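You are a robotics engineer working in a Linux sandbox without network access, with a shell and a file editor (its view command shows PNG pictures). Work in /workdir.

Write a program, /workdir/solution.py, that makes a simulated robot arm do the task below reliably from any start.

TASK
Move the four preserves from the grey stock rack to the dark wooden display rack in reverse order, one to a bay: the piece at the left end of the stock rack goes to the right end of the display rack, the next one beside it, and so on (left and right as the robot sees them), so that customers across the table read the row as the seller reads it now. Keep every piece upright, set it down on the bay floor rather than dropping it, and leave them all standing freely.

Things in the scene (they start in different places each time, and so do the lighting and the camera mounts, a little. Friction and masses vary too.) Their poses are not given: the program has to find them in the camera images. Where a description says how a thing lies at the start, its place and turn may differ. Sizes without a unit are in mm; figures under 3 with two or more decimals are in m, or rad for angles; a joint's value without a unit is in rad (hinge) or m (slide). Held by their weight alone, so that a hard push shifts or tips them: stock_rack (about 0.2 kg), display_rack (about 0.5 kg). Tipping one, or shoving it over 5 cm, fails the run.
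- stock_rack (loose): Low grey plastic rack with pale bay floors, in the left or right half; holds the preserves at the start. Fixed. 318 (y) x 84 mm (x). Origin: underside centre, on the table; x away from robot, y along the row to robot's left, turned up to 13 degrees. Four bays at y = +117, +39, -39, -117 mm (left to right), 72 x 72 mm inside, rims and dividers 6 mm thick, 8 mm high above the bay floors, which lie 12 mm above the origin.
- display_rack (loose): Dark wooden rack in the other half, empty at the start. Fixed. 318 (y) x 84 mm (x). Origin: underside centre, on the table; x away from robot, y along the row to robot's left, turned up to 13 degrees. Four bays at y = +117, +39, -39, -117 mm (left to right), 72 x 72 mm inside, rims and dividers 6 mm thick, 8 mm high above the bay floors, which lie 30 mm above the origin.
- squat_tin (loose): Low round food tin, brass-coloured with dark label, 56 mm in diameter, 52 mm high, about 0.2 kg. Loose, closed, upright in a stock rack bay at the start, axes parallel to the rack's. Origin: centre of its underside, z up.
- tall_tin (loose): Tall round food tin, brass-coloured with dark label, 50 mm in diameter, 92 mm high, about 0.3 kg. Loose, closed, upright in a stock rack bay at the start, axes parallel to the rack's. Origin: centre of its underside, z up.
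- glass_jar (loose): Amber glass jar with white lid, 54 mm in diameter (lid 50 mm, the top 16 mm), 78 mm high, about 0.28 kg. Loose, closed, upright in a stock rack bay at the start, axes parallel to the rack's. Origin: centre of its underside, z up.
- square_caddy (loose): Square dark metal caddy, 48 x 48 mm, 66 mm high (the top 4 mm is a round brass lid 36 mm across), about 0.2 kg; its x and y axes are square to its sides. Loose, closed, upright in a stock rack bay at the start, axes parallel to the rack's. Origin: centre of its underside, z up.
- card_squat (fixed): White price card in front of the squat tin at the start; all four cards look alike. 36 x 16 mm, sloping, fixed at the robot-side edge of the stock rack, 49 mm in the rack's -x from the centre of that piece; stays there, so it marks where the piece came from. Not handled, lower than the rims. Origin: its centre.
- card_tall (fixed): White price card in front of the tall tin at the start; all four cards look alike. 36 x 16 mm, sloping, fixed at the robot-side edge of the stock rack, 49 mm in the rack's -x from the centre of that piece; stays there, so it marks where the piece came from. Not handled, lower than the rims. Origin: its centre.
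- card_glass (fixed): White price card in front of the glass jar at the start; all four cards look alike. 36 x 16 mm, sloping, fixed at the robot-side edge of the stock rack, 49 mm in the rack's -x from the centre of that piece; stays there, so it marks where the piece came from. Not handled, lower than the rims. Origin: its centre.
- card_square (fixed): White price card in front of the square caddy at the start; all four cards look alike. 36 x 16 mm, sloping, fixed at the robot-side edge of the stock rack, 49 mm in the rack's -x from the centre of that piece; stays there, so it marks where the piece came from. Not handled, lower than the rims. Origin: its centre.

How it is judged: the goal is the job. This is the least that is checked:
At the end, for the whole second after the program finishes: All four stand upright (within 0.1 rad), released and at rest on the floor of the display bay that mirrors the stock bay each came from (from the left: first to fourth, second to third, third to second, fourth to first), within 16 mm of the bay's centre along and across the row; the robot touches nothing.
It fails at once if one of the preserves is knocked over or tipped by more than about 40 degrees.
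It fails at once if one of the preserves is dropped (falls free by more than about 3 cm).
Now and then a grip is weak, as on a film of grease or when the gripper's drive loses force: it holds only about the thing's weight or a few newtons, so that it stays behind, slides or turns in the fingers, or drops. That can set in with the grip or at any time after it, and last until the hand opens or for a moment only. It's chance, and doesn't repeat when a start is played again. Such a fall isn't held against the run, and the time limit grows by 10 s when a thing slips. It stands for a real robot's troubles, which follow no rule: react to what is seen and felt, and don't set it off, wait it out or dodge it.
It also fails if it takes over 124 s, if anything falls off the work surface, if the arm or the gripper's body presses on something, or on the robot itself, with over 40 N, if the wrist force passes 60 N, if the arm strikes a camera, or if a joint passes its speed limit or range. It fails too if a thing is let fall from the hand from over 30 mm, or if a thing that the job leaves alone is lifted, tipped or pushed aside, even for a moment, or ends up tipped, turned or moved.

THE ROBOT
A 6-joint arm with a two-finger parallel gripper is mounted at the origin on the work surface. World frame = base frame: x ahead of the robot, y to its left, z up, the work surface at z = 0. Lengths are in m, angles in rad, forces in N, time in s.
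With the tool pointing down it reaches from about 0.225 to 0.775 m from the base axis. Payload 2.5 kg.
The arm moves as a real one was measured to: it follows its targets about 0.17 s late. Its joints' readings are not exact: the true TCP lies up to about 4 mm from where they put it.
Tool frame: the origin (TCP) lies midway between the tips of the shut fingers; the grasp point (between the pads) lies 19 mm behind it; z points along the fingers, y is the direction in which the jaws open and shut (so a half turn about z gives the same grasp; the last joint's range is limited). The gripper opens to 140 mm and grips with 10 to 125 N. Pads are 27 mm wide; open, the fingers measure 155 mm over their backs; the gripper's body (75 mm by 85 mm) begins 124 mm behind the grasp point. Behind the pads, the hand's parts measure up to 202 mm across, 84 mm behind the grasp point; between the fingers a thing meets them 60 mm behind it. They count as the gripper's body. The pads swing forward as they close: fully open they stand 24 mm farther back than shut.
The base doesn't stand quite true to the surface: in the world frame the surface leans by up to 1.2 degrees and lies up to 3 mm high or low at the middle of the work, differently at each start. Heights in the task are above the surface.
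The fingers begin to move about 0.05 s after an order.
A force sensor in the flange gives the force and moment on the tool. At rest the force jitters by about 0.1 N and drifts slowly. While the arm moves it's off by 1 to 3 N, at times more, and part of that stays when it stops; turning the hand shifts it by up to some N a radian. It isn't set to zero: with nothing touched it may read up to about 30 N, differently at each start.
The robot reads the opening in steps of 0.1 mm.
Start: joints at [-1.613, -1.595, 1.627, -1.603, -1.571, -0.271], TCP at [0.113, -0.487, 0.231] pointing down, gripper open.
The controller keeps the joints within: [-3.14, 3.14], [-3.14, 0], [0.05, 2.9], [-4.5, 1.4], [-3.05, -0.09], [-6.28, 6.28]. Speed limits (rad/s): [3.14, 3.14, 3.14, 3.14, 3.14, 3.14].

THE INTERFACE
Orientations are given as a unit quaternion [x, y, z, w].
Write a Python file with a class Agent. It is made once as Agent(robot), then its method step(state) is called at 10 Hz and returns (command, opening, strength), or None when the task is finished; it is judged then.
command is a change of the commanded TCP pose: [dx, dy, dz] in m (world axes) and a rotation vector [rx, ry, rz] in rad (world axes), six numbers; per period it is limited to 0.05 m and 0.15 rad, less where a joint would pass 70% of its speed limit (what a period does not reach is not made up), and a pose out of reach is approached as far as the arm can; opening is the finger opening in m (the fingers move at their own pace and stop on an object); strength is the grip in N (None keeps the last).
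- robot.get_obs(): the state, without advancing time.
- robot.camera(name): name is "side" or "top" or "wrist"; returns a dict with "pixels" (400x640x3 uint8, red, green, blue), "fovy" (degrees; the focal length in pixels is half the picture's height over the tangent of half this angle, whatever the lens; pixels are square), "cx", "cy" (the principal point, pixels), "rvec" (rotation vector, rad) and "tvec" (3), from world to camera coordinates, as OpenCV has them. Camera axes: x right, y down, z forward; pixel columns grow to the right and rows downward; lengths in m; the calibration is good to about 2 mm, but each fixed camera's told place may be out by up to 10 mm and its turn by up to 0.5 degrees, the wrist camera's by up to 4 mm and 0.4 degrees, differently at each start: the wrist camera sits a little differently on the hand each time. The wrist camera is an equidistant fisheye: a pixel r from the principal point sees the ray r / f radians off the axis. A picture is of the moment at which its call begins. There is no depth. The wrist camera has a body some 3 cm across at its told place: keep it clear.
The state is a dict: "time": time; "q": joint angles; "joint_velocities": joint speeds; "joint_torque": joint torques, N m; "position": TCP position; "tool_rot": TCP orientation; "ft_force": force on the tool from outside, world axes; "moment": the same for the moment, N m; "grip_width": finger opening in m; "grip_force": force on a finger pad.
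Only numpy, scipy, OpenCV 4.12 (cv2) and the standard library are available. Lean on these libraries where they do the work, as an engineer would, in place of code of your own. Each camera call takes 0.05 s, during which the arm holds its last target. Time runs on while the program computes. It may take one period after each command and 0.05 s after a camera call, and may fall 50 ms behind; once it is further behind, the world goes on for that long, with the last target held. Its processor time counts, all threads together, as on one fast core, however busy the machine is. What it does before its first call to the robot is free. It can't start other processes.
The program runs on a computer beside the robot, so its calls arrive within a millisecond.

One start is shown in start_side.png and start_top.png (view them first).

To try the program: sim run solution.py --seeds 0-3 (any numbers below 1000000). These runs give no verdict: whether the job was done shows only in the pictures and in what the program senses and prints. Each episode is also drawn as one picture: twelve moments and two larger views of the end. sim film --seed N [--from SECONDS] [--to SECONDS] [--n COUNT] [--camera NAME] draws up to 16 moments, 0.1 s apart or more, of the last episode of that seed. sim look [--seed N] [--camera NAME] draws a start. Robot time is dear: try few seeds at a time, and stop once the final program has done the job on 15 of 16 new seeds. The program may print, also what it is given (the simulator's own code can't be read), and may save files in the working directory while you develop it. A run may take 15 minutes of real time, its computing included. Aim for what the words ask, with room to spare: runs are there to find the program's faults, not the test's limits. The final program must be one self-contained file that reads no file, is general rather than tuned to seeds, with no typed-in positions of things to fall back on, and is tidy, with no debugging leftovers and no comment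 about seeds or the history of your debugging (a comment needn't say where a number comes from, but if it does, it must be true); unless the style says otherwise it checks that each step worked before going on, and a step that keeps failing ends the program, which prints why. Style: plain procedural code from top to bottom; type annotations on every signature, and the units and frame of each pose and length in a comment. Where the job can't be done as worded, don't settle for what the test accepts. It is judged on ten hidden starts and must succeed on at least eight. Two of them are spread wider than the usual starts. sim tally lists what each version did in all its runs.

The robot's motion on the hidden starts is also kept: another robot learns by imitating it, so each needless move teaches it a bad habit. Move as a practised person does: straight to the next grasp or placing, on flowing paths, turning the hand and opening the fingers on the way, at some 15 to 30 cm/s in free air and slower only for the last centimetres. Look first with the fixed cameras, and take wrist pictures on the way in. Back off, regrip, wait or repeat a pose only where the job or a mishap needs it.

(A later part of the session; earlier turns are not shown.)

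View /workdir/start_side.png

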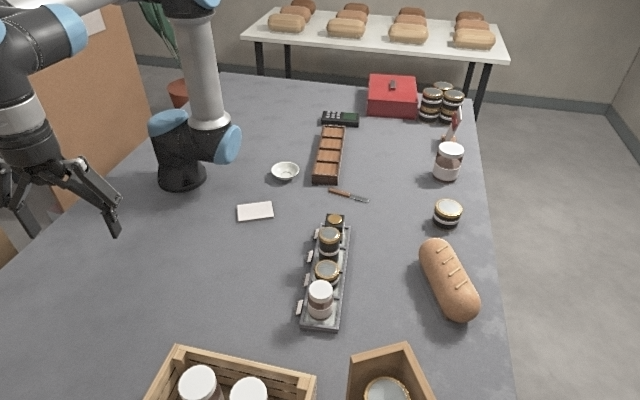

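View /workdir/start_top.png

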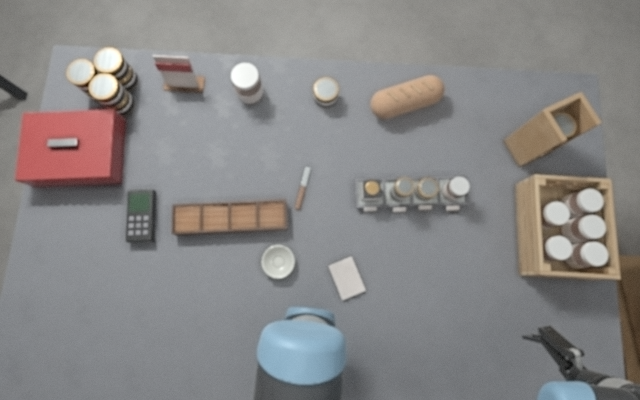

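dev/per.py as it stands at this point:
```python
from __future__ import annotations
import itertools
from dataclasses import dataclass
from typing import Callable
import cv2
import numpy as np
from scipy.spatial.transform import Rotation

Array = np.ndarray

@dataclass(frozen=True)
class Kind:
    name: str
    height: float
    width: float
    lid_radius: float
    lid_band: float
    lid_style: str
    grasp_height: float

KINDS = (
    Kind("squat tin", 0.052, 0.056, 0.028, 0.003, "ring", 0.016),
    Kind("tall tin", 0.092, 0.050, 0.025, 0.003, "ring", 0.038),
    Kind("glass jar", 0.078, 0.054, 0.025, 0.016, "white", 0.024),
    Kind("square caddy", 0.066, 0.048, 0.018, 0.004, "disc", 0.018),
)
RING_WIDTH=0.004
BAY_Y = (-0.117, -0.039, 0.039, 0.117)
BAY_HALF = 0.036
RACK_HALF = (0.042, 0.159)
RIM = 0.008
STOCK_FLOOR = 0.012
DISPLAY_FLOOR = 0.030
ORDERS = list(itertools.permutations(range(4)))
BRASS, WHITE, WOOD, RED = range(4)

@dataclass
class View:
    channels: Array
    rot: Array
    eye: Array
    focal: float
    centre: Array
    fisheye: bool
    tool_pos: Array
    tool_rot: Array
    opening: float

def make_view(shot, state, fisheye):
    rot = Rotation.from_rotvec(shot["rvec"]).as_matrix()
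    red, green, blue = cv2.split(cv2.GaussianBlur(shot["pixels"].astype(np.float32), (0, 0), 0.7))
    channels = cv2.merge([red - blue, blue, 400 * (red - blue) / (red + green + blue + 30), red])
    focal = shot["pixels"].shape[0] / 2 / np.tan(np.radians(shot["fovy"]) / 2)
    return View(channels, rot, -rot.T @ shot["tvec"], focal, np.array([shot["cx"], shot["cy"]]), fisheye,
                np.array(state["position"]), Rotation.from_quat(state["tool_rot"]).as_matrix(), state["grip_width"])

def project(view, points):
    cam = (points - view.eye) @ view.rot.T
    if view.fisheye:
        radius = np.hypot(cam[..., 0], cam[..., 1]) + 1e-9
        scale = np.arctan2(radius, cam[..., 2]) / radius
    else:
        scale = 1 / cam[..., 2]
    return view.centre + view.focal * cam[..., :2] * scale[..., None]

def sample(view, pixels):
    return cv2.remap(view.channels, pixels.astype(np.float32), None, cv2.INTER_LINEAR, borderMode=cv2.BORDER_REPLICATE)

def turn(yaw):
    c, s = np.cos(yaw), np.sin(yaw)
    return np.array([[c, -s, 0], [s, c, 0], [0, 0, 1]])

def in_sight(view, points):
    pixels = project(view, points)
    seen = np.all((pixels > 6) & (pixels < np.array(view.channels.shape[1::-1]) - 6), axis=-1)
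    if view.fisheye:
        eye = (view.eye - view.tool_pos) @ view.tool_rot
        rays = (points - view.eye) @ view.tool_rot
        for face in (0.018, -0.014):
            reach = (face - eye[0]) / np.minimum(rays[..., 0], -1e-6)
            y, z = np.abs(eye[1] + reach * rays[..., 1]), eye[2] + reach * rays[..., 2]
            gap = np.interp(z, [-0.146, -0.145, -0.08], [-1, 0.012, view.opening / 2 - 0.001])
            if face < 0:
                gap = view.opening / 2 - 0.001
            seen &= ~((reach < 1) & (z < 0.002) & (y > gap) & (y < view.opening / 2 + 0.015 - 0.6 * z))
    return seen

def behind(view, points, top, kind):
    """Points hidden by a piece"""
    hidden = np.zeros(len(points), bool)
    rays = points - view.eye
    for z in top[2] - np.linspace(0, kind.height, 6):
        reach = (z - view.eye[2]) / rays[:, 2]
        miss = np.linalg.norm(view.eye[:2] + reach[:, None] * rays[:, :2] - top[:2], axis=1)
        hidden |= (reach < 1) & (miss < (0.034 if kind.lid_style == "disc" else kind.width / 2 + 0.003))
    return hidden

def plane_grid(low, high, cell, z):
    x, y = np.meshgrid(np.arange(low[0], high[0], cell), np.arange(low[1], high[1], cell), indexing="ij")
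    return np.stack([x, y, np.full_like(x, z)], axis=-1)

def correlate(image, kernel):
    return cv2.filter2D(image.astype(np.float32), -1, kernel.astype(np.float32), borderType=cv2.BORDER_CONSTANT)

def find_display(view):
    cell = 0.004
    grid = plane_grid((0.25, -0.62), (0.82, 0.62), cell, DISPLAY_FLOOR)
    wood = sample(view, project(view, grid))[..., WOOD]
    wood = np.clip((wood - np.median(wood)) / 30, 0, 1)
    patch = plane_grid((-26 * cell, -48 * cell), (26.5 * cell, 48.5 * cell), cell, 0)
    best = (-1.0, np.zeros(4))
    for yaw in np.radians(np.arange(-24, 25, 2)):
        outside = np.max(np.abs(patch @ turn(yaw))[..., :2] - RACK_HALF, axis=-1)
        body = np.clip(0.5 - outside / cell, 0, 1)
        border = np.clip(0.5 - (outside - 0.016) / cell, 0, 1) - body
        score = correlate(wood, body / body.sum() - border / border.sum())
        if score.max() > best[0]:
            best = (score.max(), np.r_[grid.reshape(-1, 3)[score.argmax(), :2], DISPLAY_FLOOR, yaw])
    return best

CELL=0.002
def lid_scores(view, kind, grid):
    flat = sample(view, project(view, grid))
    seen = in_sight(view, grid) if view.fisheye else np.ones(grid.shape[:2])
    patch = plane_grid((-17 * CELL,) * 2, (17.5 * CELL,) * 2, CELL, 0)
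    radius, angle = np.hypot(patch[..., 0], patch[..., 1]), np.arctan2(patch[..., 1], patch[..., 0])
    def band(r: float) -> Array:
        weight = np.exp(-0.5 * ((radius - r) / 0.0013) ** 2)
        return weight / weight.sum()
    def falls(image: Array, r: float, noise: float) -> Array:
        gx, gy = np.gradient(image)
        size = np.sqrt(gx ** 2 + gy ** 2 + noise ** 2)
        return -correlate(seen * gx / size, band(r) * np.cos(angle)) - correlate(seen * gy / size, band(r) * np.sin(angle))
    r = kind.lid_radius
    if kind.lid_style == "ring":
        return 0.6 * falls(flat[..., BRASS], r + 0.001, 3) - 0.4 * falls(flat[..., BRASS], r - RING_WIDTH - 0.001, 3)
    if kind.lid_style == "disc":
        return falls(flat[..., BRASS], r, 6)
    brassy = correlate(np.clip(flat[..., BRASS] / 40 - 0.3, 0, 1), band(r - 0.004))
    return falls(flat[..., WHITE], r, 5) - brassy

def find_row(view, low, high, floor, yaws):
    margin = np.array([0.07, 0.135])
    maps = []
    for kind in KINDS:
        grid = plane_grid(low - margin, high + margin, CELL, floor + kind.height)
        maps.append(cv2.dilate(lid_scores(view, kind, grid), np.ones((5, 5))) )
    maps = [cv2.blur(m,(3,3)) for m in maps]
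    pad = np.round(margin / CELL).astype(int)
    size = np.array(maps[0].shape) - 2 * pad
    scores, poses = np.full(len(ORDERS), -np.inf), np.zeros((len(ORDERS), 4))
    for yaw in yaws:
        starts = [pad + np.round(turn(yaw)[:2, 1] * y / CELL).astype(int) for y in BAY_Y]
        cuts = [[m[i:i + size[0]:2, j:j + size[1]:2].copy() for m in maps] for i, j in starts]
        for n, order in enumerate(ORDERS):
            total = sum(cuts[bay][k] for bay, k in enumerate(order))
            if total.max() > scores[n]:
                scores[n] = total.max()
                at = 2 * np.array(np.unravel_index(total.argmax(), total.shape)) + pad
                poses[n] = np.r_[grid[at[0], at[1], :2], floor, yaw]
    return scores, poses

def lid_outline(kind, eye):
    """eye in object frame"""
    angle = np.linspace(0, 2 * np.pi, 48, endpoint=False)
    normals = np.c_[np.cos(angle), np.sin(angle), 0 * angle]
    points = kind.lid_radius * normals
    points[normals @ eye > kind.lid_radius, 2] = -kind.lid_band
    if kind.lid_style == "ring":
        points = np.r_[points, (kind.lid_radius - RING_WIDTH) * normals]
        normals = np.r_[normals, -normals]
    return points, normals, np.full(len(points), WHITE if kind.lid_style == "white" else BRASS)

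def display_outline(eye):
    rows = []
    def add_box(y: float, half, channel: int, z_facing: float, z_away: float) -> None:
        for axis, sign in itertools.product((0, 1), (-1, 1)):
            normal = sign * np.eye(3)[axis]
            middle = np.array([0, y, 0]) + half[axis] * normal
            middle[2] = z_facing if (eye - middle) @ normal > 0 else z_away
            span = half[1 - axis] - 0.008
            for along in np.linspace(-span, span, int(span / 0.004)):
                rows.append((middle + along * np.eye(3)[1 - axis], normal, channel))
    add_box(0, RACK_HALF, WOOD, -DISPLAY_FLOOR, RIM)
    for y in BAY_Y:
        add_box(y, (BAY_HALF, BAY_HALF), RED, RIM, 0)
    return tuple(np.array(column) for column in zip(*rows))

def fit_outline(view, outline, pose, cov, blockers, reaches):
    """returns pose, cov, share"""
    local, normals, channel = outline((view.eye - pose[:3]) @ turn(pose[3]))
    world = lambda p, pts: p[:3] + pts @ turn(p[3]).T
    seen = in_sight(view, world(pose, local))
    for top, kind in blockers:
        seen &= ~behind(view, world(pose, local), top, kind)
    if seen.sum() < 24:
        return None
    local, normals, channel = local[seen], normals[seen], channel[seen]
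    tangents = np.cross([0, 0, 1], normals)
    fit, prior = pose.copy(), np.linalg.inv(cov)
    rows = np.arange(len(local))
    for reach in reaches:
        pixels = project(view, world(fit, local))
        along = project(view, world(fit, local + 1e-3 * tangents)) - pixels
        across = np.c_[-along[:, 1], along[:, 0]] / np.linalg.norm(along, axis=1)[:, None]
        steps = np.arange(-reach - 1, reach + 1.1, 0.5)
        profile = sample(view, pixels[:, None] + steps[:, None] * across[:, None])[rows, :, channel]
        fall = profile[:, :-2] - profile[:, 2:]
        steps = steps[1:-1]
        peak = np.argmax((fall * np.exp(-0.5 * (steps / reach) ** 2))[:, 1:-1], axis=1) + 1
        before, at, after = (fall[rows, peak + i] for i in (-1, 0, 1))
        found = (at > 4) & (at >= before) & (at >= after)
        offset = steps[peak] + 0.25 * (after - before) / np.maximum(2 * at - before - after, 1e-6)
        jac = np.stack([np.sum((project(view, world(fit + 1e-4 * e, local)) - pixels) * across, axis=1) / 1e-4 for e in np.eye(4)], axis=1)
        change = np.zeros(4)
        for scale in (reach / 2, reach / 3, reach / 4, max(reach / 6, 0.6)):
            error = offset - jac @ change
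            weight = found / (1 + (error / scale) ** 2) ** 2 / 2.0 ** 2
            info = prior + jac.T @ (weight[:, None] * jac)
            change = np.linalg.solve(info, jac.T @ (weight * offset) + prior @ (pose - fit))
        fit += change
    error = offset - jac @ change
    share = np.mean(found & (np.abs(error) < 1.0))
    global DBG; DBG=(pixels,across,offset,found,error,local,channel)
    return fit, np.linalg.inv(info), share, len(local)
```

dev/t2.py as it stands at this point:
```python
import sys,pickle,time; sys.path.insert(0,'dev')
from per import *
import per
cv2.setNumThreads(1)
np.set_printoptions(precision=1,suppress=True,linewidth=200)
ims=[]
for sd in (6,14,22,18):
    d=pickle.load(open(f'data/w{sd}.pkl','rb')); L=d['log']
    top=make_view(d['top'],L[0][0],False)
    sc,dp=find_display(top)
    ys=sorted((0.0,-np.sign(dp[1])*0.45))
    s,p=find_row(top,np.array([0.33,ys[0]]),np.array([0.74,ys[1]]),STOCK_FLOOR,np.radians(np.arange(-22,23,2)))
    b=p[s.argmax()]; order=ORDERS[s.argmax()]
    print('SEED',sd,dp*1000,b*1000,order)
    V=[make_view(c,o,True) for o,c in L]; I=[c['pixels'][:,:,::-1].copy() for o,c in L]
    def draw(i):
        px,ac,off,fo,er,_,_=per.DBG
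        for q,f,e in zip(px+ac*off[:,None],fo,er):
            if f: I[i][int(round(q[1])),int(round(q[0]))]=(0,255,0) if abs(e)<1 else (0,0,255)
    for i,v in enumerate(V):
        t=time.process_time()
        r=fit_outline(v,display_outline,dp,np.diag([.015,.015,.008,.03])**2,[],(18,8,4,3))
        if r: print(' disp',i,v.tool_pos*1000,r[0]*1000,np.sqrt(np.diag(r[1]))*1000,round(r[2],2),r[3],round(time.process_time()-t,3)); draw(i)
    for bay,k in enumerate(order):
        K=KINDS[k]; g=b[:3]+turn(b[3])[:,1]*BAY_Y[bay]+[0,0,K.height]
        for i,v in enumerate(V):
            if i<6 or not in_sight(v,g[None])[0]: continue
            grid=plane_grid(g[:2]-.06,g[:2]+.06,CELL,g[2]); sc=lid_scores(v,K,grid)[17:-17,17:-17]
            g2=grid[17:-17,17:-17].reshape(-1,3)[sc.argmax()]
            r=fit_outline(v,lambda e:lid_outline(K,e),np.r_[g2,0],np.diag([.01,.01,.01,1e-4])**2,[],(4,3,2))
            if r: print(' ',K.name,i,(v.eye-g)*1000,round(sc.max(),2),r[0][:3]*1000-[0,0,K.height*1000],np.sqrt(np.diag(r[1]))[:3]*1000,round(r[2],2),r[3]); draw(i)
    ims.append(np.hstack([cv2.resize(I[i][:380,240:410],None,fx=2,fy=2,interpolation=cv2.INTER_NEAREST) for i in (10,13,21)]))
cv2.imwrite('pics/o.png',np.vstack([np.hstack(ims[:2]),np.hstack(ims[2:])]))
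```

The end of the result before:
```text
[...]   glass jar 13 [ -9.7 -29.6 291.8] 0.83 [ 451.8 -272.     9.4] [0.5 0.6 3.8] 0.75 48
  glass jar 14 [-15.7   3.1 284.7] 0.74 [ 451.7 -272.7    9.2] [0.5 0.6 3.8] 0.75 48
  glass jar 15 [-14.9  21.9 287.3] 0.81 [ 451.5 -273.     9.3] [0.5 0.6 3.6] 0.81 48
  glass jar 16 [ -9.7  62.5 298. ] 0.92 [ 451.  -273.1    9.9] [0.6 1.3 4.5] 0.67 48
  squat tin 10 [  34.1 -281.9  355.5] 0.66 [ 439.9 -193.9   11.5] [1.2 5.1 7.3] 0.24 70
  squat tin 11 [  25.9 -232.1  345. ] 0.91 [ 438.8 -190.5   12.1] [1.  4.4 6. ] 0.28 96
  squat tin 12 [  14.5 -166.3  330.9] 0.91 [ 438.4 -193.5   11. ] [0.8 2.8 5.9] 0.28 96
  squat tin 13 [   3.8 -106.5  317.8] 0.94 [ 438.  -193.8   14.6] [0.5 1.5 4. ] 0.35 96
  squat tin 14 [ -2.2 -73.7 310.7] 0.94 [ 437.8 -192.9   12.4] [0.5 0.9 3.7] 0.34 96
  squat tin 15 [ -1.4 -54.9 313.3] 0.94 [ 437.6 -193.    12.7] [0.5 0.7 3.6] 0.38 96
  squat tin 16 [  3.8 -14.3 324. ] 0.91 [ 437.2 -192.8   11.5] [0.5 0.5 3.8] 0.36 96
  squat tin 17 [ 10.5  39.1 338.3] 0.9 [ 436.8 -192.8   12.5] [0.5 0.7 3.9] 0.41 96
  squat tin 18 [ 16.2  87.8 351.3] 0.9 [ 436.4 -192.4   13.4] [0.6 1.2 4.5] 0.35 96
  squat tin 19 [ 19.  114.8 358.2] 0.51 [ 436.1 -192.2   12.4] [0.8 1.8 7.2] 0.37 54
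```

```bash
cd /workdir; python3 - <<'E'
s=open('dev/per.py').read()
s=s.replace('''        peak = np.argmax((fall * np.exp(-0.5 * (steps / reach) ** 2))[:, 1:-1], axis=1) + 1
''','''        crest = fall[:, 1:-1] * (fall[:, 1:-1] >= np.maximum(fall[:, :-2], fall[:, 2:]))
        peak = np.argmax(crest * np.exp(-0.5 * (steps[1:-1] / reach) ** 2), axis=1) + 1
''')
open('dev/per.py','w').write(s)
s=open('dev/t2.py').read()
s=s.replace("round(r[2],2),r[3]); draw(i)","round(r[2],2),r[3],np.round([np.median(per.DBG[4][per.DBG[3]&m]) if (per.DBG[3]&m).any() else 0 for m in (np.hypot(*per.DBG[5][:,:2].T)>K.lid_radius-.001,np.hypot(*per.DBG[5][:,:2].T)<K.lid_radius-.001)],2).tolist()); draw(i)").replace("if i<6 or","if i<6 or i%2 or").replace("np.diag([.01,.01,.01,1e-4])","np.diag([.03,.03,.03,1e-4])")
open('dev/t2.py','w').write(s)
E
python3 dev/t2.py
```

View /workdir/pics/o.png

```text
SEED 6 [ 554.  -200.    30.   -69.8] [534.  289.   12.  -34.9] (2, 3, 1, 0)
 disp 0 [ 113.7 -486.9  231.2] [ 562.2 -191.2   30.3  -67.6] [ 6.3  3.6  5.7 22.7] 0.6 72 0.004
 disp 1 [ 124.4 -482.7  230.4] [ 562.4 -190.7   29.9  -64.8] [ 5.7  3.3  5.4 20.7] 0.62 79 0.003
 disp 2 [ 158.4 -469.6  227.9] [ 561.9 -190.7   29.4  -67.8] [ 5.7  3.2  5.5 21.5] 0.62 71 0.002
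 disp 3 [ 211.6 -448.9  224.1] [ 560.9 -190.5   29.5  -68.8] [ 5.2  2.9  5.5 23.4] 0.7 56 0.002
 disp 4 [ 277.  -423.4  219.4] [ 559.3 -190.4   29.3  -67.5] [ 5.1  2.6  6.1 24. ] 0.74 39 0.002
 disp 5 [ 347.5 -395.6  214.4] [ 556.5 -190.6   29.9  -66.1] [ 4.9  2.3  6.7 24.5] 0.93 30 0.002
 disp 6 [ 416.2 -368.3  209.5] [ 555.7 -198.5   29.7  -70.9] [ 4.3  2.   6.6 24.7] 0.39 46 0.002
 disp 7 [ 476.  -344.3  205.2] [ 559.  -192.4   32.1  -75.8] [0.8 2.6 5.1 6.6] 0.68 102 0.003
 disp 8 [ 519.7 -326.6  201.8] [ 556.3 -189.2   23.3  -65.1] [0.6 1.2 2.8 6.8] 0.47 151 0.003
 disp 9 [ 540.7 -317.5  200.1] [ 556.4 -190.2   24.8  -59.8] [0.6 1.1 2.7 6.2] 0.49 160 0.003
 disp 10 [ 545.1 -298.9  196.1] [ 558.6 -191.4   24.6  -71.8] [0.6 0.9 2.5 5.9] 0.43 166 0.003
 disp 11 [ 549.2 -248.5  185.4] [ 556.6 -193.8   27.   -52.9] [0.5 1.  1.9 5.5] 0.39 186 0.003
 disp 12 [ 554.1 -181.9  171.2] [ 556.3 -193.9   26.   -55. ] [0.5 0.6 1.6 4.5] 0.43 186 0.003
 disp 13 [ 558.  -121.3  158.2] [ 556.4 -193.4   20.5  -59.6] [0.5 0.9 2.8 5.6] 0.41 158 0.003
 disp 14 [559.8 -87.8 151.3] [ 556.6 -195.2   23.4  -53.9] [0.5 0.6 2.2 6.4] 0.45 142 0.003
 disp 15 [557.1 -64.5 153.8] [ 555.9 -193.4   16.2  -68. ] [0.6 0.7 2.5 7. ] 0.52 124 0.003
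 disp 16 [549.  -11.  164.6] [ 553.4 -194.7   29.5  -70.7] [0.7 1.2 3.  7.7] 0.57 104 0.003
 disp 17 [537.8  59.2 178.9] [ 553.9 -194.5   27.6  -67.6] [ 2.1  1.   4.2 16.4] 0.56 66 0.002
 disp 18 [527.1 123.  191.9] [ 553.5 -200.2   27.2  -67.2] [ 3.1  1.5  5.6 22.8] 0.61 33 0.002
  glass jar 18 [  -6.  -132.4  325.3] 0.88 [525.3 176.3  13.1] [0.6 2.2 5.1] 0.92 48 [0.02, 0.0]
  glass jar 20 [-11.8 -74.7 328.8] 0.84 [524.7 175.8  10.5] [0.5 1.1 4.7] 1.0 48 [-0.02, 0.0]
  glass jar 22 [ -7.1  42.4 299.1] 0.86 [524.4 173.2  11.1] [0.5 0.7 3.9] 0.92 48 [-0.02, 0.0]
  square caddy 18 [  -8.7 -210.4  337.3] 0.94 [530.4 257.5  19.6] [0.7 5.  7.5] 0.98 48 [0.04, 0.0]
  square caddy 20 [ -14.5 -152.6  340.8] 0.95 [530.2 255.6  22.7] [0.7 3.4 7. ] 0.98 48 [0.08, 0.0]
  square caddy 22 [ -9.8 -35.6 311.1] 0.95 [529.7 256.2  24. ] [0.5 0.8 5. ] 0.96 48 [0.05, 0.0]
  square caddy 24 [ -7.3  63.5 285.4] 0.97 [529.5 257.5  22.5] [0.4 0.9 4.1] 1.0 48 [0.02, 0.0]
  tall tin 20 [ -17.2 -230.6  314.8] 0.75 [541.1 334.5  15.9] [0.8 4.6 6.2] 0.52 88 [0.32, 1.19]
  tall tin 22 [ -12.6 -113.6  285.1] 0.7 [540.6 338.8   7.6] [0.5 1.9 4.4] 0.59 92 [0.93, 0.24]
  tall tin 24 [-10.  -14.5 259.4] 0.94 [540.7 334.2   9.5] [0.3 0.4 2.4] 1.0 96 [0.26, 0.39]
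  squat tin 22 [ -15.3 -191.5  325.1] 0.88 [537.5 408.6  16.8] [0.7 3.1 5. ] 0.57 96 [0.27, 1.2]
  squat tin 24 [-12.7 -92.4 299.4] 0.94 [536.5 407.   15.4] [0.5 1.3 3.7] 0.71 96 [0.15, 1.06]
SEED 14 [438.  128.   30.  104.7] [ 458.  -305.    12.   174.5] (3, 1, 2, 0)
 disp 14 [ 420.8 -181.4  151.3] [439.1 125.5  29.4 105. ] [ 2.8  4.7  7.6 23.9] 0.68 25 0.002
 disp 15 [ 422.  -162.4  153.9] [438.6 125.7  28.1 103.8] [ 3.3  4.2  6.9 24.5] 0.66 29 0.002
 disp 16 [ 428.5 -121.6  164.6] [439.  125.9  25.6  98.2] [ 2.1  2.6  4.4 18. ] 0.76 58 0.002
 disp 17 [436.8 -68.  178.9] [439.2 124.6  26.6  95.7] [ 0.9  1.7  3.4 10.1] 0.58 105 0.003
 disp 18 [444.  -19.2 191.9] [438.2 127.7  22.   93.3] [0.6 1.5 2.8 6.2] 0.6 146 0.003
 disp 19 [447.7   8.  198.8] [438.5 127.5  22.7  88.1] [0.6 1.1 2.5 6.2] 0.58 158 0.003
 disp 20 [446.6  29.4 195.3] [437.7 125.9  23.   98.5] [0.6 0.9 2.7 6.3] 0.54 166 0.003
 disp 21 [441.9  79.8 182.4] [437.6 125.5  23.   91. ] [0.5 0.8 1.8 5.1] 0.53 186 0.003
 disp 22 [435.2 146.  165.5] [436.7 126.2  20.3  89.7] [0.4 0.7 1.5 4.2] 0.51 185 0.003
 disp 23 [428.4 206.3 149.9] [435.9 125.8  20.1  91.1] [0.4 0.6 1.7 5. ] 0.57 152 0.003
 disp 24 [423.8 244.3 140. ] [435.6 124.5  20.8  90.1] [0.4 0.7 2.1 5.5] 0.54 132 0.003
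  square caddy 6 [-105.   -93.1  354.8] 0.96 [ 476.7 -428.    26. ] [2.1 1.7 6.7] 1.0 48 [0.05, 0.0]
  square caddy 8 [-22.5 -73.7 347.2] 0.97 [ 478.2 -426.5   23.7] [0.6 1.3 6.1] 1.0 48 [0.02, 0.0]
  square caddy 10 [ -6.5 -51.4 341.5] 0.97 [ 478.4 -426.1   23.4] [0.5 0.9 5.7] 1.0 48 [0.03, 0.0]
  square caddy 12 [-26.1  64.2 316.9] 0.97 [ 477.2 -423.9   21.8] [0.6 1.2 5.4] 1.0 48 [0.04, 0.0]
  tall tin 8 [  -9.  -150.5  321.2] 0.92 [ 463.6 -344.4   14.4] [0.5 2.9 5.6] 0.49 96 [0.19, 1.51]
  tall tin 10 [   7.  -128.2  315.5] 0.93 [ 463.6 -345.4   15.8] [0.5 1.9 4.4] 0.49 96 [0.08, 1.55]
  tall tin 12 [-12.5 -12.6 290.9] 0.94 [ 462.7 -344.7   10.1] [0.4 0.4 3.3] 0.55 96 [0.04, 1.19]
  tall tin 14 [-29.3  79.9 270.7] 0.53 [ 462.5 -346.2   10. ] [0.7 1.3 6.4] 0.67 54 [0.08, 1.25]
  glass jar 8 [   4.6 -227.4  335.2] 0.93 [ 453.3 -269.1    9.9] [0.7 3.9 5.9] 0.96 48 [0.02, 0.0]
  glass jar 10 [  20.6 -205.1  329.5] 0.91 [ 452.9 -269.7   10.4] [0.7 3.4 5.7] 0.96 48 [-0.05, 0.0]
  glass jar 12 [  1.  -89.4 304.9] 0.9 [ 452.1 -271.1    8.7] [0.5 1.4 4.6] 0.88 48 [-0.03, 0.0]
  glass jar 14 [-15.7   3.1 284.7] 0.74 [ 451.7 -272.7    8.6] [0.5 0.5 3.9] 0.81 48 [-0.02, 0.0]
  glass jar 16 [ -9.7  62.5 298. ] 0.92 [ 451.2 -273.6    8.2] [0.5 1.3 4.5] 0.81 48 [-0.04, 0.0]
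  squat tin 10 [  34.1 -281.9  355.5] 0.66 [ 439.6 -192.1    8.9] [ 1.3  7.8 11.2] 0.43 70 [0.17, 1.32]
  squat tin 12 [  14.5 -166.3  330.9] 0.91 [ 438.5 -191.9    7.5] [0.7 2.6 5.3] 0.51 96 [0.67, 0.75]
  squat tin 14 [ -2.2 -73.7 310.7] 0.94 [ 437.8 -193.2   13.1] [0.4 0.9 3.3] 0.5 96 [0.0, 1.61]
  squat tin 16 [  3.8 -14.3 324. ] 0.91 [ 437.2 -192.8   10.8] [0.5 0.4 3.6] 0.5 96 [0.05, 1.52]
  squat tin 18 [ 16.2  87.8 351.3] 0.9 [ 436.4 -192.3   13.9] [0.5 1.2 4.2] 0.5 96 [0.03, 1.69]
SEED 22 [622.  148.   30.  139.6] [ 518.  -201.    12.    69.8] (2, 0, 1, 3)
 disp 16 [523.1 -55.6 164.9] [624.2 159.1  31.1 138.1] [ 2.   3.2  7.8 21.4] 0.59 29 0.002
 disp 17 [568.9 -20.7 179.3] [625.5 153.1  27.3 148.2] [0.7 1.8 4.4 8.5] 0.68 77 0.003
 disp 18 [610.4  11.6 192.1] [620.8 162.2  18.1 148.9] [0.5 1.4 3.4 6.9] 0.51 146 0.003
 disp 19 [632.7  29.8 198.8] [620.5 160.1  17.  145. ] [0.5 1.1 2.6 6. ] 0.47 160 0.003
 disp 20 [633.8  49.8 195.2] [620.  160.2  16.  150.4] [0.5 0.8 2.4 4.8] 0.57 166 0.004
 disp 21 [627.4  99.9 182.5] [620.6 156.9  19.1 143.8] [0.5 0.9 1.8 5.7] 0.39 186 0.004
 disp 22 [618.3 165.9 165.4] [620.6 156.3  17.8 152.9] [0.4 0.7 1.7 4.8] 0.54 185 0.003
 disp 23 [609.5 226.1 149.8] [620.2 157.   15.  150.9] [0.4 1.1 2.2 4.9] 0.46 152 0.003
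 disp 24 [603.7 263.8 140. ] [620.6 155.4  16.4 150.1] [0.4 0.6 1.9 5.6] 0.59 132 0.003
  glass jar 8 [-58.8 -99.9 335.2] 0.7 [ 531.  -312.5    8.4] [1.1 1.8 6.3] 0.78 40 [-0.03, 0.0]
  glass jar 10 [-39.6 -72.6 329.5] 0.91 [ 530.9 -312.     7.2] [1.2 1.7 6.1] 0.81 48 [-0.1, 0.0]
  glass jar 12 [-42.8  44.7 304.7] 0.88 [ 531.  -313.8    5.8] [0.8 0.7 4.1] 0.98 48 [-0.02, 0.0]
  squat tin 8 [ -53.4 -177.7  361.2] 0.66 [ 522.2 -240.9   25.8] [1.  4.4 8.2] 0.49 68 [0.15, 2.0]
  squat tin 10 [ -34.2 -150.4  355.5] 0.92 [ 523.2 -238.2   22.3] [0.7 2.4 5.2] 0.48 94 [0.07, 1.94]
  squat tin 12 [-37.4 -33.1 330.7] 0.92 [ 523.4 -233.2   12.6] [0.6 0.6 3.8] 0.5 96 [0.03, 1.75]
  squat tin 14 [-40.9  60.6 310.7] 0.94 [ 523.3 -233.     9.6] [0.6 0.7 3.3] 0.5 96 [0.03, 1.51]
  squat tin 16 [  8.  101.1 324.3] 0.65 [ 522.8 -232.9    8.8] [0.5 1.3 5.8] 0.48 66 [0.04, 1.55]
  tall tin 10 [ -28.7 -228.2  315.5] 0.72 [ 520.6 -154.2   10. ] [0.9 4.8 6.6] 0.51 78 [0.34, 0.6]
  tall tin 12 [ -32.  -110.9  290.7] 0.79 [ 520.5 -155.8    6.4] [0.8 2.  5.1] 0.47 94 [0.4, 1.53]
  tall tin 14 [-35.5 -17.2 270.7] 0.93 [ 520.6 -155.7    6. ] [0.6 0.4 3. ] 0.58 96 [0.08, 1.17]
  tall tin 16 [ 13.5  23.3 284.3] 0.92 [ 519.4 -156.6    4.3] [0.4 0.5 3.3] 0.66 96 [0.08, 1.08]
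  tall tin 18 [105.5  90.9 311.5] 0.91 [ 519.  -156.6    5.6] [1.5 1.3 4.7] 0.56 96 [0.21, 1.22]
  tall tin 20 [130.2 129.3 314.7] 0.62 [ 519.7 -156.     7.7] [2.8 2.3 6.9] 0.52 67 [0.14, 1.5]
  square caddy 12 [ -26.5 -188.7  316.7] 0.97 [515.8 -79.5  17.6] [0.9 4.2 6.7] 1.0 48 [0.02, 0.0]
  square caddy 14 [-30.  -95.  296.7] 0.97 [514.9 -78.4  19.3] [0.7 1.7 4.8] 1.0 48 [0.02, 0.0]
  square caddy 16 [ 18.9 -54.5 310.3] 0.98 [516.1 -76.8  17.3] [0.5 1.1 5.2] 1.0 48 [-0.03, 0.0]
  square caddy 18 [111.   13.1 337.5] 0.97 [517.5 -75.4  16.9] [1.9 0.5 6.1] 1.0 48 [0.01, 0.0]
  square caddy 20 [135.7  51.5 340.7] 0.96 [517.8 -74.6  17.2] [2.4 0.9 6.2] 1.0 48 [-0.0, 0.0]
SEED 18 [458.  264.   30.   34.9] [ 638.  -153.    12.  -174.5] (2, 3, 0, 1)
 disp 17 [528.2  69.8 179.2] [448.5 271.8  31.5  26.6] [0.9 2.3 4.3 9.8] 0.78 69 0.003
 disp 18 [486.6 120.  192.1] [450.8 271.6  27.5  25. ] [0.5 1.6 2.9 5.9] 0.55 143 0.004
 disp 19 [463.8 147.5 198.9] [451.4 270.8  27.7  24. ] [0.4 1.1 2.5 4.8] 0.57 160 0.004
 disp 20 [460.  168.9 195.4] [451.4 270.4  29.9  25.6] [0.4 0.9 2.3 4.4] 0.6 168 0.003
 disp 21 [458.6 219.3 182.7] [451.4 270.4  27.5  24.5] [0.5 0.8 2.4 5.2] 0.44 186 0.003
 disp 22 [456.4 285.8 165.7] [450.3 270.6  28.2  24.8] [0.4 0.8 1.7 4.3] 0.52 184 0.004
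 disp 23 [453.9 346.6 150. ] [449.8 267.9  30.3  25.5] [0.4 0.6 1.7 6. ] 0.54 154 0.003
 disp 24 [451.9 384.9 140. ] [449.4 266.7  31.9  25. ] [0.3 0.6 1.9 5.4] 0.65 125 0.003
  glass jar 8 [ -24.7 -104.4  335.3] 0.93 [ 616.9 -262.7   13.9] [0.8 2.  5.6] 0.88 48 [0.03, 0.0]
  glass jar 10 [  2.4 -74.4 329.5] 0.91 [ 615.1 -261.5   11.7] [0.6 1.5 5.2] 0.92 48 [-0.02, 0.0]
  glass jar 12 [  3.3  43.  304.6] 0.94 [ 613.8 -263.1   13.9] [0.5 0.7 4.1] 0.96 48 [0.01, 0.0]
  square caddy 8 [ -38.2 -181.2  347.3] 0.96 [ 631.5 -189.3   21.6] [1.2 4.3 7.9] 0.98 48 [0.1, 0.0]
  square caddy 10 [ -11.1 -151.2  341.5] 0.96 [ 630.2 -189.4   23.2] [0.6 3.1 6.7] 1.0 48 [0.05, 0.0]
  square caddy 12 [-10.3 -33.8 316.6] 0.97 [ 628.8 -188.6   29.7] [0.4 0.7 4.8] 1.0 48 [0.07, 0.0]
  square caddy 14 [-11.2  60.3 296.6] 0.98 [ 627.9 -187.5   24.6] [0.5 1.  4.6] 0.98 48 [0.06, 0.0]
  squat tin 8 [ -51.8 -258.1  361.3] 0.54 [ 649.1 -104.8   15.8] [ 1.4  9.1 12.8] 0.5 58 [0.49, 0.06]
  squat tin 10 [ -24.7 -228.   355.5] 0.88 [ 649.5 -102.8    8.8] [0.9 4.9 7.1] 0.44 96 [1.53, 0.59]
  squat tin 12 [ -23.8 -110.6  330.6] 0.94 [ 646.2 -108.3   15.2] [0.8 1.7 5.1] 0.53 96 [0.44, 0.87]
  squat tin 14 [-24.8 -16.5 310.6] 0.94 [ 645.  -109.2   11.5] [0.5 0.5 4. ] 0.64 96 [0.33, 1.06]
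  squat tin 16 [-70.1  45.4 324.2] 0.94 [ 645.3 -110.1   13.6] [1.1 0.8 4.2] 0.54 96 [0.26, 1.28]
  tall tin 12 [ -37.4 -187.5  290.6] 0.91 [655.2 -28.2   6.7] [0.8 3.9 5.5] 0.45 96 [1.64, 0.49]
  tall tin 14 [-38.3 -93.3 270.6] 0.92 [652.2 -36.2  14.5] [0.5 1.3 3.4] 0.66 96 [0.27, 1.1]
  tall tin 16 [-83.7 -31.4 284.2] 0.96 [650.5 -36.6  18.7] [1.  0.5 3.1] 0.54 96 [0.06, 1.43]
  tall tin 18 [-169.1   74.4  311.5] 0.92 [652.2 -39.1  14.2] [2.6 1.3 4.8] 0.54 96 [0.11, 1.24]
```

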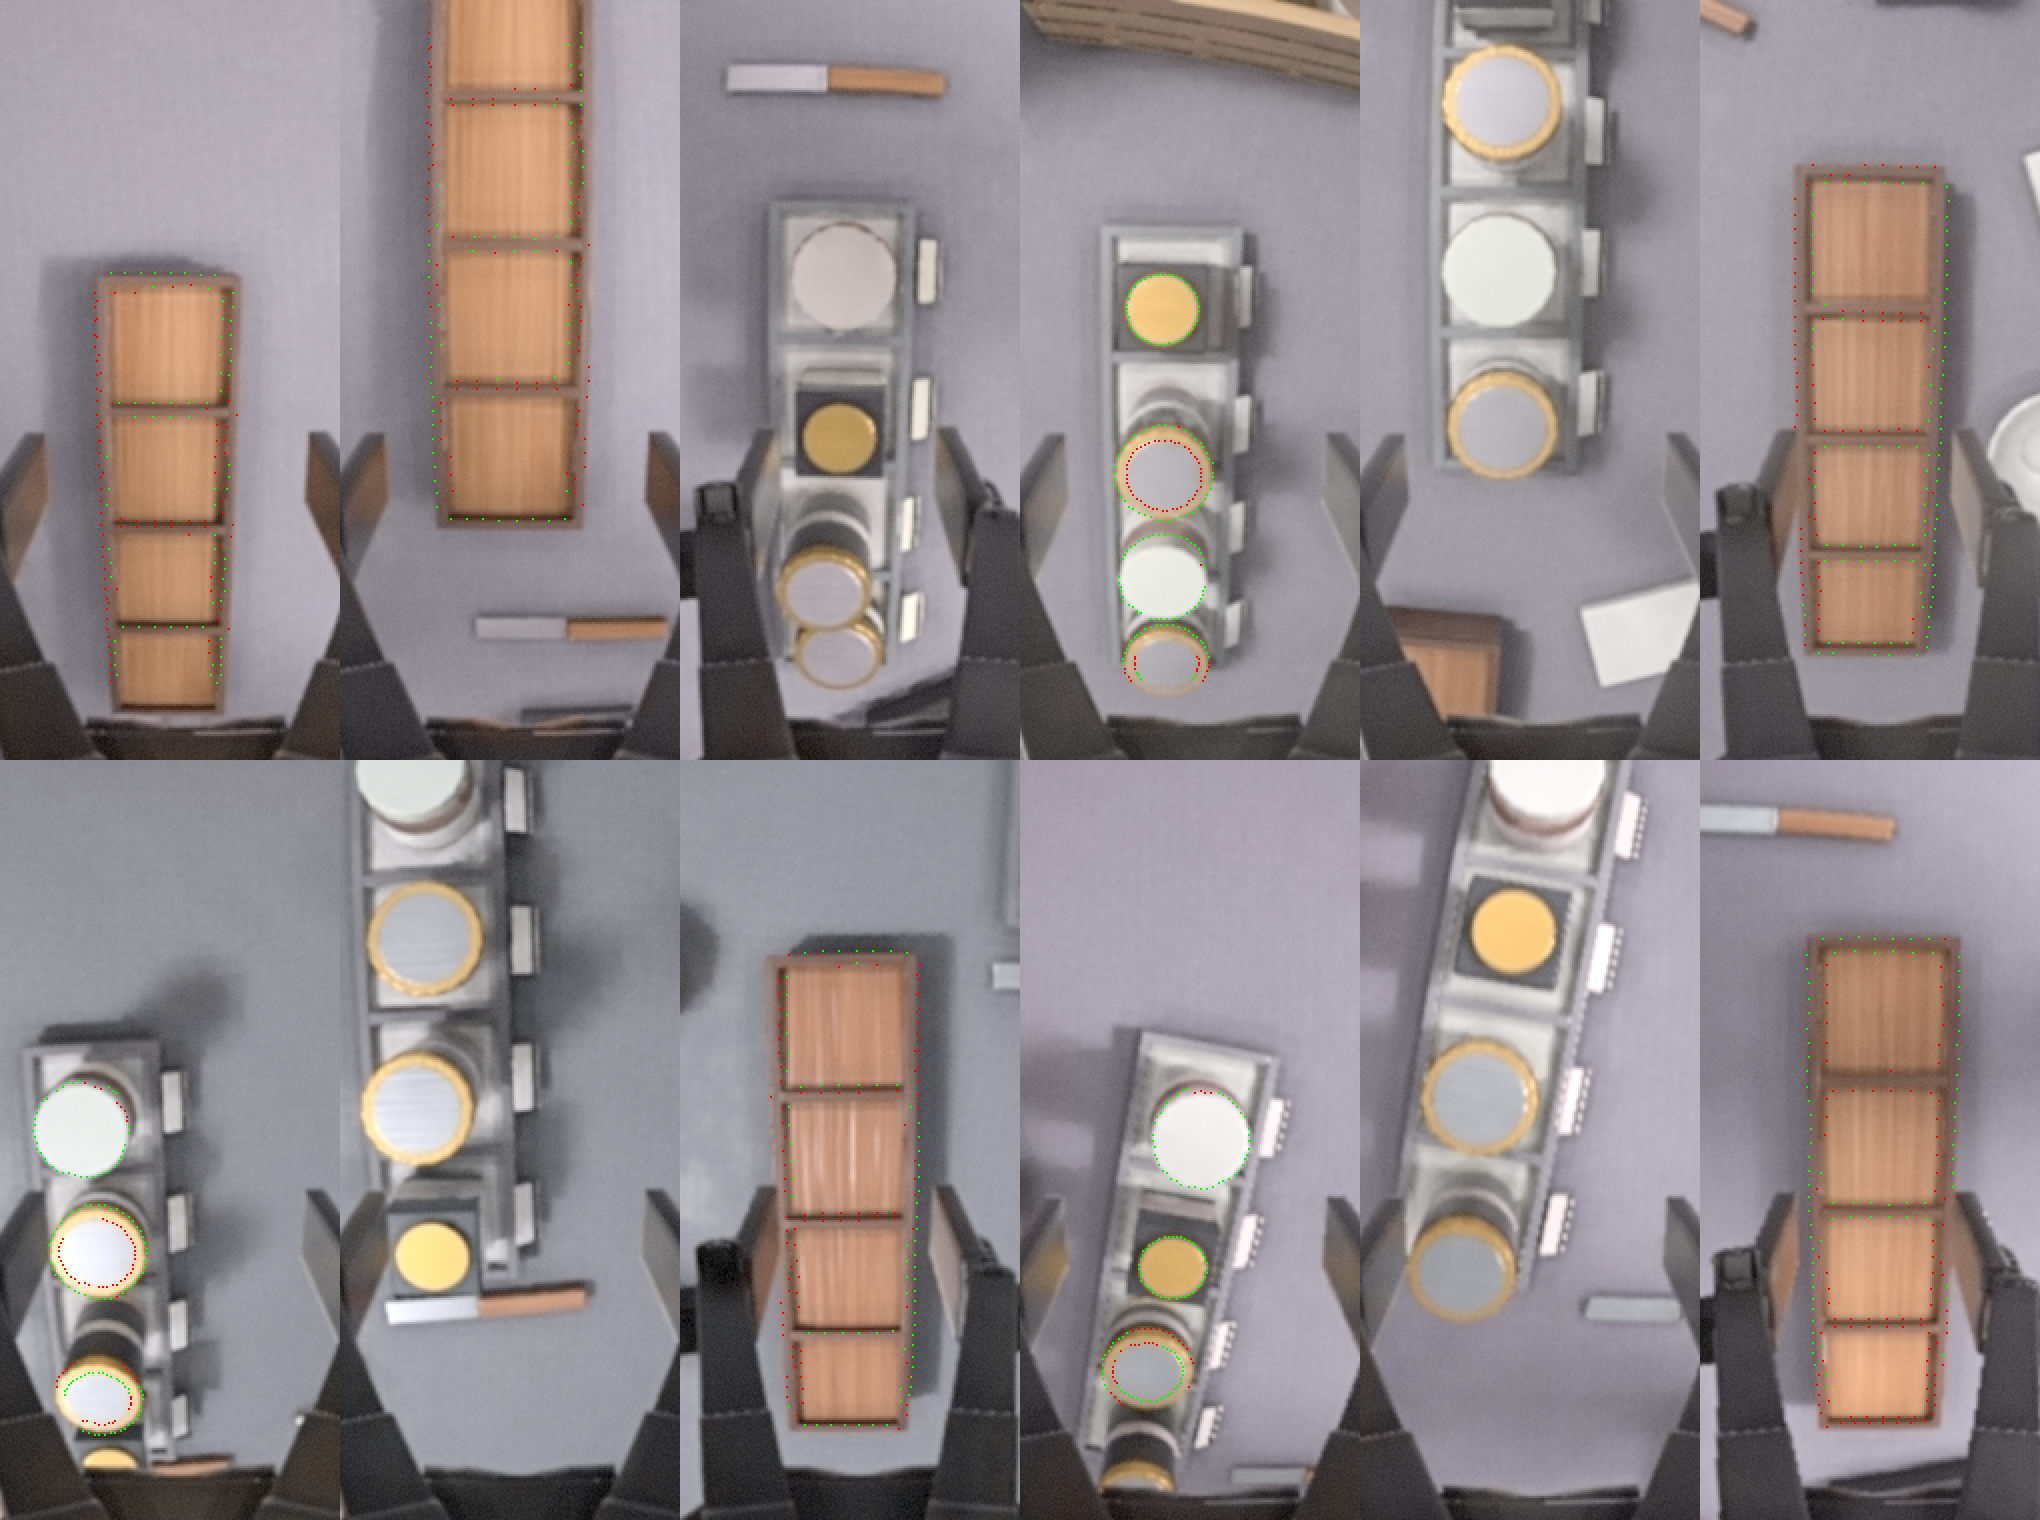

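```bash
cd /workdir; python3 - <<'E'
s=open('dev/per.py').read()
s=s[:s.index('def lid_outline')].replace("RING_WIDTH=0.004","RING_WIDTH=0.0052")+'''
def frame(state):
    c, s = np.cos(state[4]), np.sin(state[4])
    return turn(state[3]) @ np.array([[1, 0, 0], [0, c, -s], [0, s, c]])

def lid_outline(kind, eye):
    angle = np.linspace(0, 2 * np.pi, 48, endpoint=False)
    normals = np.c_[np.cos(angle), np.sin(angle), 0 * angle]
    points = kind.lid_radius * normals
    points[normals @ eye > kind.lid_radius, 2] = -kind.lid_band
    group = np.zeros(48, int)
    if kind.lid_style == "ring":
        points = np.r_[points, (kind.lid_radius - RING_WIDTH) * normals]
        normals, group = np.r_[normals, -normals], np.r_[group, group + 1]
    return points, normals, np.full(len(points), WHITE if kind.lid_style == "white" else BRASS), group

def display_outline(eye):
    rows = []
    boxes = [(0.0, RACK_HALF, 0)] + [(y, (BAY_HALF, BAY_HALF), 1) for y in BAY_Y]
    for (y, half, group), axis, sign in itertools.product(boxes, (0, 1), (-1, 1)):
        normal = sign * np.eye(3)[axis]
        middle = np.array([0, y, RIM]) + half[axis] * normal
        outside = (eye - middle) @ normal > 0
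        if group == 0 and outside:
            continue
        if group == 1 and not outside:
            middle[2] = 0
        span = half[1 - axis] - 0.008
        for along in np.linspace(-span, span, int(span / 0.004)):
            rows.append((middle + along * np.eye(3)[1 - axis], normal, (BRASS, RED)[group], group))
    return tuple(np.array(column) for column in zip(*rows))

def fit_outline(view, outline, pose, cov, blockers, reaches):
    local, normals, channel, group = outline((view.eye - pose[:3]) @ frame(pose))
    world = lambda p, pts: p[:3] + pts @ frame(p).T
    seen = in_sight(view, world(pose, local))
    for top, kind in blockers:
        seen &= ~behind(view, world(pose, local), top, kind)
    if seen.sum() < 24:
        return None
    local, normals, channel, group = local[seen], normals[seen], channel[seen], group[seen]
    tangents = np.cross([0, 0, 1], normals)
    fit, prior = pose.copy(), np.linalg.inv(cov)
    rows = np.arange(len(local))
    for reach in reaches:
        pixels = project(view, world(fit, local))
        along = project(view, world(fit, local + 1e-3 * tangents)) - pixels
        across = np.c_[-along[:, 1], along[:, 0]] / np.linalg.norm(along, axis=1)[:, None]
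        steps = np.arange(-reach - 1, reach + 1.1, 0.5)
        profile = sample(view, pixels[:, None] + steps[:, None] * across[:, None])[rows, :, channel]
        fall = profile[:, :-2] - profile[:, 2:]
        steps = steps[1:-1]
        crest = fall[:, 1:-1] * (fall[:, 1:-1] >= np.maximum(fall[:, :-2], fall[:, 2:]))
        peak = np.argmax(crest * np.exp(-0.5 * (steps[1:-1] / reach) ** 2), axis=1) + 1
        before, at, after = (fall[rows, peak + i] for i in (-1, 0, 1))
        found = (at > 4) & (at >= before) & (at >= after)
        offset = steps[peak] + 0.25 * (after - before) / np.maximum(2 * at - before - after, 1e-6) - fit[5 + group]
        jac = np.stack([np.sum((project(view, world(fit + 1e-4 * e, local)) - pixels) * across, axis=1) / 1e-4 for e in np.eye(7)[:5]] + [group == 0, group == 1], axis=1)
        change = np.zeros(7)
        for scale in np.maximum(reach / np.array([1.0, 2, 3, 4]), 1.5):
            error = offset - jac @ change
            weight = found / (1 + (error / scale) ** 2) ** 2 / 2.0 ** 2
            info = prior + jac.T @ (weight[:, None] * jac)
            change = np.linalg.solve(info, jac.T @ (weight * offset) + prior @ (pose - fit))
        fit += change
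    error = offset - jac @ change
    share = np.mean(found & (np.abs(error) < 1.2))
    global DBG; DBG=(pixels,across,offset,found,error,local,channel)
    return fit, np.linalg.inv(info), share, len(local)
'''
open('dev/per.py','w').write(s)
s=open('dev/t2.py').read()
s=s[:s.index("    for i,v in enumerate(V):\n        t=")]+'''
    x=np.r_[dp,0,0,0];P=np.diag([.015,.015,.008,.03,.012,.7,.7])**2;n=0
    for i,v in enumerate(V):
        r=fit_outline(v,display_outline,x,P,[],(18,8,4,3) if n==0 else (5,3))
        if r and r[3]>90:
            n+=1;x,P=r[:2];P=P+np.diag([3e-4,3e-4,2e-4,1e-3,1e-3,.05,.05])**2
            print(' disp',i,x[:5]*1000,x[5:],np.sqrt(np.diag(P))[:5]*1000,round(r[2],2),r[3]); draw(i)
    for bay,k in enumerate(order):
        K=KINDS[k]; g=b[:3]+turn(b[3])[:,1]*BAY_Y[bay]+[0,0,K.height]; x=None
        for i,v in enumerate(V):
            if i<6 or not in_sight(v,g[None])[0]: continue
            if x is None:
              grid=plane_grid(g[:2]-.06,g[:2]+.06,CELL,g[2]); sc=lid_scores(v,K,grid)[17:-17,17:-17]
              if sc.max()<0.7: continue
              x=np.r_[grid[17:-17,17:-17].reshape(-1,3)[sc.argmax()],b[3],0,0,0];P=np.diag([.01,.01,.01,1e-4,.01,.5,.5])**2
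            r=fit_outline(v,lambda e:lid_outline(K,e),x,P,[],(4,3))
            if r:
              x,P=r[:2];P=P+np.diag([2e-4,2e-4,2e-4,0,1e-3,.05,.05])**2;draw(i);last=r
        print(' ',K.name,x[:5]*1000-[0,0,K.height*1000,0,0],x[5:].round(2).tolist(),np.sqrt(np.diag(P))[:3]*1000,round(last[2],2),last[3])
'''+s[s.index("    ims.append"):]
open('dev/t2.py','w').write(s)
E
python3 dev/t2.py
```

```text
SEED 6 [ 554.  -200.    30.   -69.8] [534.  289.   12.  -34.9] (2, 3, 1, 0)
 disp 8 [ 555.  -191.    26.6  -73.3   -2.5] [ 0.3 -0.1] [ 0.6  1.6  3.3  4.7 10.8] 0.62 143
 disp 9 [ 554.8 -191.4   27.4  -73.4   -5. ] [0.3 0. ] [ 0.4  1.2  2.5  3.3 10. ] 0.61 148
 disp 10 [ 554.6 -191.7   28.1  -72.9   -6.5] [0.2 0.1] [0.4 1.  2.1 2.7 9.3] 0.63 156
 disp 11 [ 554.3 -192.3   30.   -72.8   -4.4] [0.1 0.2] [0.4 0.6 1.5 2.3 7.5] 0.56 186
 disp 12 [ 554.  -192.5   31.2  -72.9   -2.1] [0.1 0.1] [0.4 0.5 1.1 2.1 5.9] 0.67 186
 disp 13 [ 553.6 -192.8   31.7  -73.1   -0.9] [0.  0.1] [0.4 0.4 1.  2.  5.5] 0.7 161
 disp 14 [ 553.3 -193.1   32.3  -73.    -0.2] [-0.  0.] [0.4 0.4 0.8 2.  5.3] 0.72 146
 disp 15 [ 553.1 -193.2   32.3  -73.1    0.2] [-0.  -0.1] [0.4 0.4 0.8 2.1 5.3] 0.65 126
 disp 16 [ 552.9 -193.4   32.4  -72.9    0.4] [-0.  -0.1] [0.4 0.4 0.8 2.2 5.3] 0.67 106
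  glass jar [524.7 174.1  18.2 -34.9   0.8] [-0.5, 0.0] [0.3 0.3 1.1] 0.85 48
  square caddy [529.7 256.9  20.1 -34.9  -1.9] [0.22, 0.0] [0.3 0.3 0.9] 1.0 48
  tall tin [540.4 333.6  18.6 -34.9   4.2] [-0.12, 0.01] [0.3 0.3 0.9] 1.0 96
  squat tin [536.7 405.7  19.5 -34.9   0.9] [0.13, 0.3] [0.3 0.6 1.5] 1.0 94
SEED 14 [438.  128.   30.  104.7] [ 458.  -305.    12.   174.5] (3, 1, 2, 0)
 disp 17 [441.1 124.4  27.7  96.2   1.2] [ 0.1 -0.2] [ 0.7  2.1  3.3  7.6 11.1] 0.75 97
 disp 18 [440.8 124.7  26.8  96.9   1.4] [ 0.1 -0.3] [0.5 1.5 2.4 4.1 9.4] 0.71 138
 disp 19 [440.6 123.9  28.   96.4   0.2] [-0.  -0.4] [0.4 1.  1.8 3.  8.3] 0.73 152
 disp 20 [440.4 124.   27.8  96.3   0.3] [-0.  -0.5] [0.4 0.9 1.6 2.5 7.8] 0.62 160
 disp 21 [440.1 123.4  28.3  95.7  -3.6] [-0.1 -0.5] [0.4 0.6 1.3 2.2 6.1] 0.62 184
 disp 22 [439.7 123.4  28.1  95.2  -4.3] [-0.1 -0.6] [0.4 0.5 1.  2.1 5.3] 0.56 184
 disp 23 [439.2 123.4  27.8  95.2  -4.9] [-0.  -0.7] [0.4 0.5 0.9 2.1 5.2] 0.53 153
 disp 24 [438.8 123.4  27.6  95.5  -5.8] [-0.  -0.7] [0.4 0.5 0.9 2.2 5.2] 0.58 125
  square caddy [ 478.2 -425.1   17.   174.5   -0.1] [0.37, 0.0] [0.3 0.3 1.2] 1.0 48
  tall tin [ 462.4 -345.    13.9  174.5    2.7] [0.01, 0.24] [0.3 0.3 0.8] 1.0 54
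  glass jar [ 451.6 -272.4   14.3  174.5    0.4] [-0.44, 0.0] [0.3 0.3 0.9] 0.85 48
  squat tin [ 436.7 -192.7   12.3  174.5    2.8] [0.2, 0.48] [0.3 0.3 0.8] 1.0 53
SEED 22 [622.  148.   30.  139.6] [ 518.  -201.    12.    69.8] (2, 0, 1, 3)
 disp 18 [623.9 154.9  27.8 148.7   0.1] [-0.3  1.2] [ 0.5  1.5  2.7  5.2 10.5] 0.64 138
 disp 19 [623.8 154.7  28.2 149.7  -1.7] [-0.3  1.4] [0.4 1.  1.9 3.3 9.3] 0.79 148
 disp 20 [623.7 154.9  28.1 149.9  -2.6] [-0.2  1.5] [0.4 0.8 1.6 2.6 8.5] 0.72 155
 disp 21 [623.6 154.9  28.1 150.2   0.3] [-0.2  1.5] [0.4 0.6 1.3 2.2 6.6] 0.72 184
 disp 22 [623.5 154.9  28.2 150.4   1. ] [-0.2  1.5] [0.4 0.5 1.  2.1 5.8] 0.67 183
 disp 23 [623.3 154.9  28.2 150.2   2.1] [-0.2  1.5] [0.4 0.4 0.9 2.  5.5] 0.67 156
 disp 24 [623.2 155.   28.2 150.3   2.7] [-0.2  1.5] [0.4 0.4 0.9 2.1 5.4] 0.68 136
  glass jar [ 530.5 -312.9   11.5   69.8   -0.3] [-0.49, 0.0] [0.4 0.4 1.6] 1.0 48
  squat tin [ 523.1 -232.9   10.1   69.8    4.1] [0.31, 0.33] [0.3 0.3 0.8] 1.0 68
  tall tin [ 519.7 -156.1   10.    69.8    1.6] [0.14, 0.2] [0.4 0.4 0.7] 1.0 66
  square caddy [515.7 -75.3  11.5  69.8  -2. ] [0.31, 0.0] [0.4 0.3 0.8] 1.0 48
SEED 18 [458.  264.   30.   34.9] [ 638.  -153.    12.  -174.5] (2, 3, 0, 1)
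 disp 18 [449.5 272.8  22.4  28.9  -0.4] [ 0.6 -0.8] [ 0.6  1.6  3.   4.8 10.7] 0.72 135
 disp 19 [450.2 272.1  22.6  26.8  -1.4] [ 0.6 -1.1] [0.4 1.1 2.1 3.2 9.9] 0.73 152
 disp 20 [450.5 271.6  23.   27.4  -3.1] [ 0.6 -1.2] [0.4 0.9 1.8 2.5 9.2] 0.68 157
 disp 21 [450.5 270.7  23.7  27.6  -9.1] [ 0.6 -1.3] [0.4 0.7 1.5 2.2 8.3] 0.57 184
 disp 22 [450.1 270.   24.3  27.3 -12.1] [ 0.6 -1.5] [0.4 0.6 1.3 2.  7.6] 0.62 183
 disp 23 [449.6 270.3  23.7  27.4  -8.5] [ 0.7 -1.5] [0.4 0.5 1.2 2.  6.9] 0.65 154
 disp 24 [449.1 270.1  23.6  27.6  -9.3] [ 0.8 -1.6] [0.4 0.5 1.1 2.1 6.5] 0.58 134
  glass jar [ 615.  -262.6   15.8 -174.5   -0.2] [-0.21, 0.0] [0.4 0.4 1.5] 0.65 48
  square caddy [ 628.8 -187.9   19.9 -174.5   -1.4] [0.29, 0.0] [0.4 0.3 0.9] 0.6 48
  squat tin [ 644.3 -109.1   17.6 -174.5    8.2] [0.41, 0.38] [0.4 0.3 0.8] 0.54 76
  tall tin [ 650.2  -37.2   17.4 -174.5    4.8] [0.24, 0.14] [0.4 0.3 0.7] 0.61 71
```

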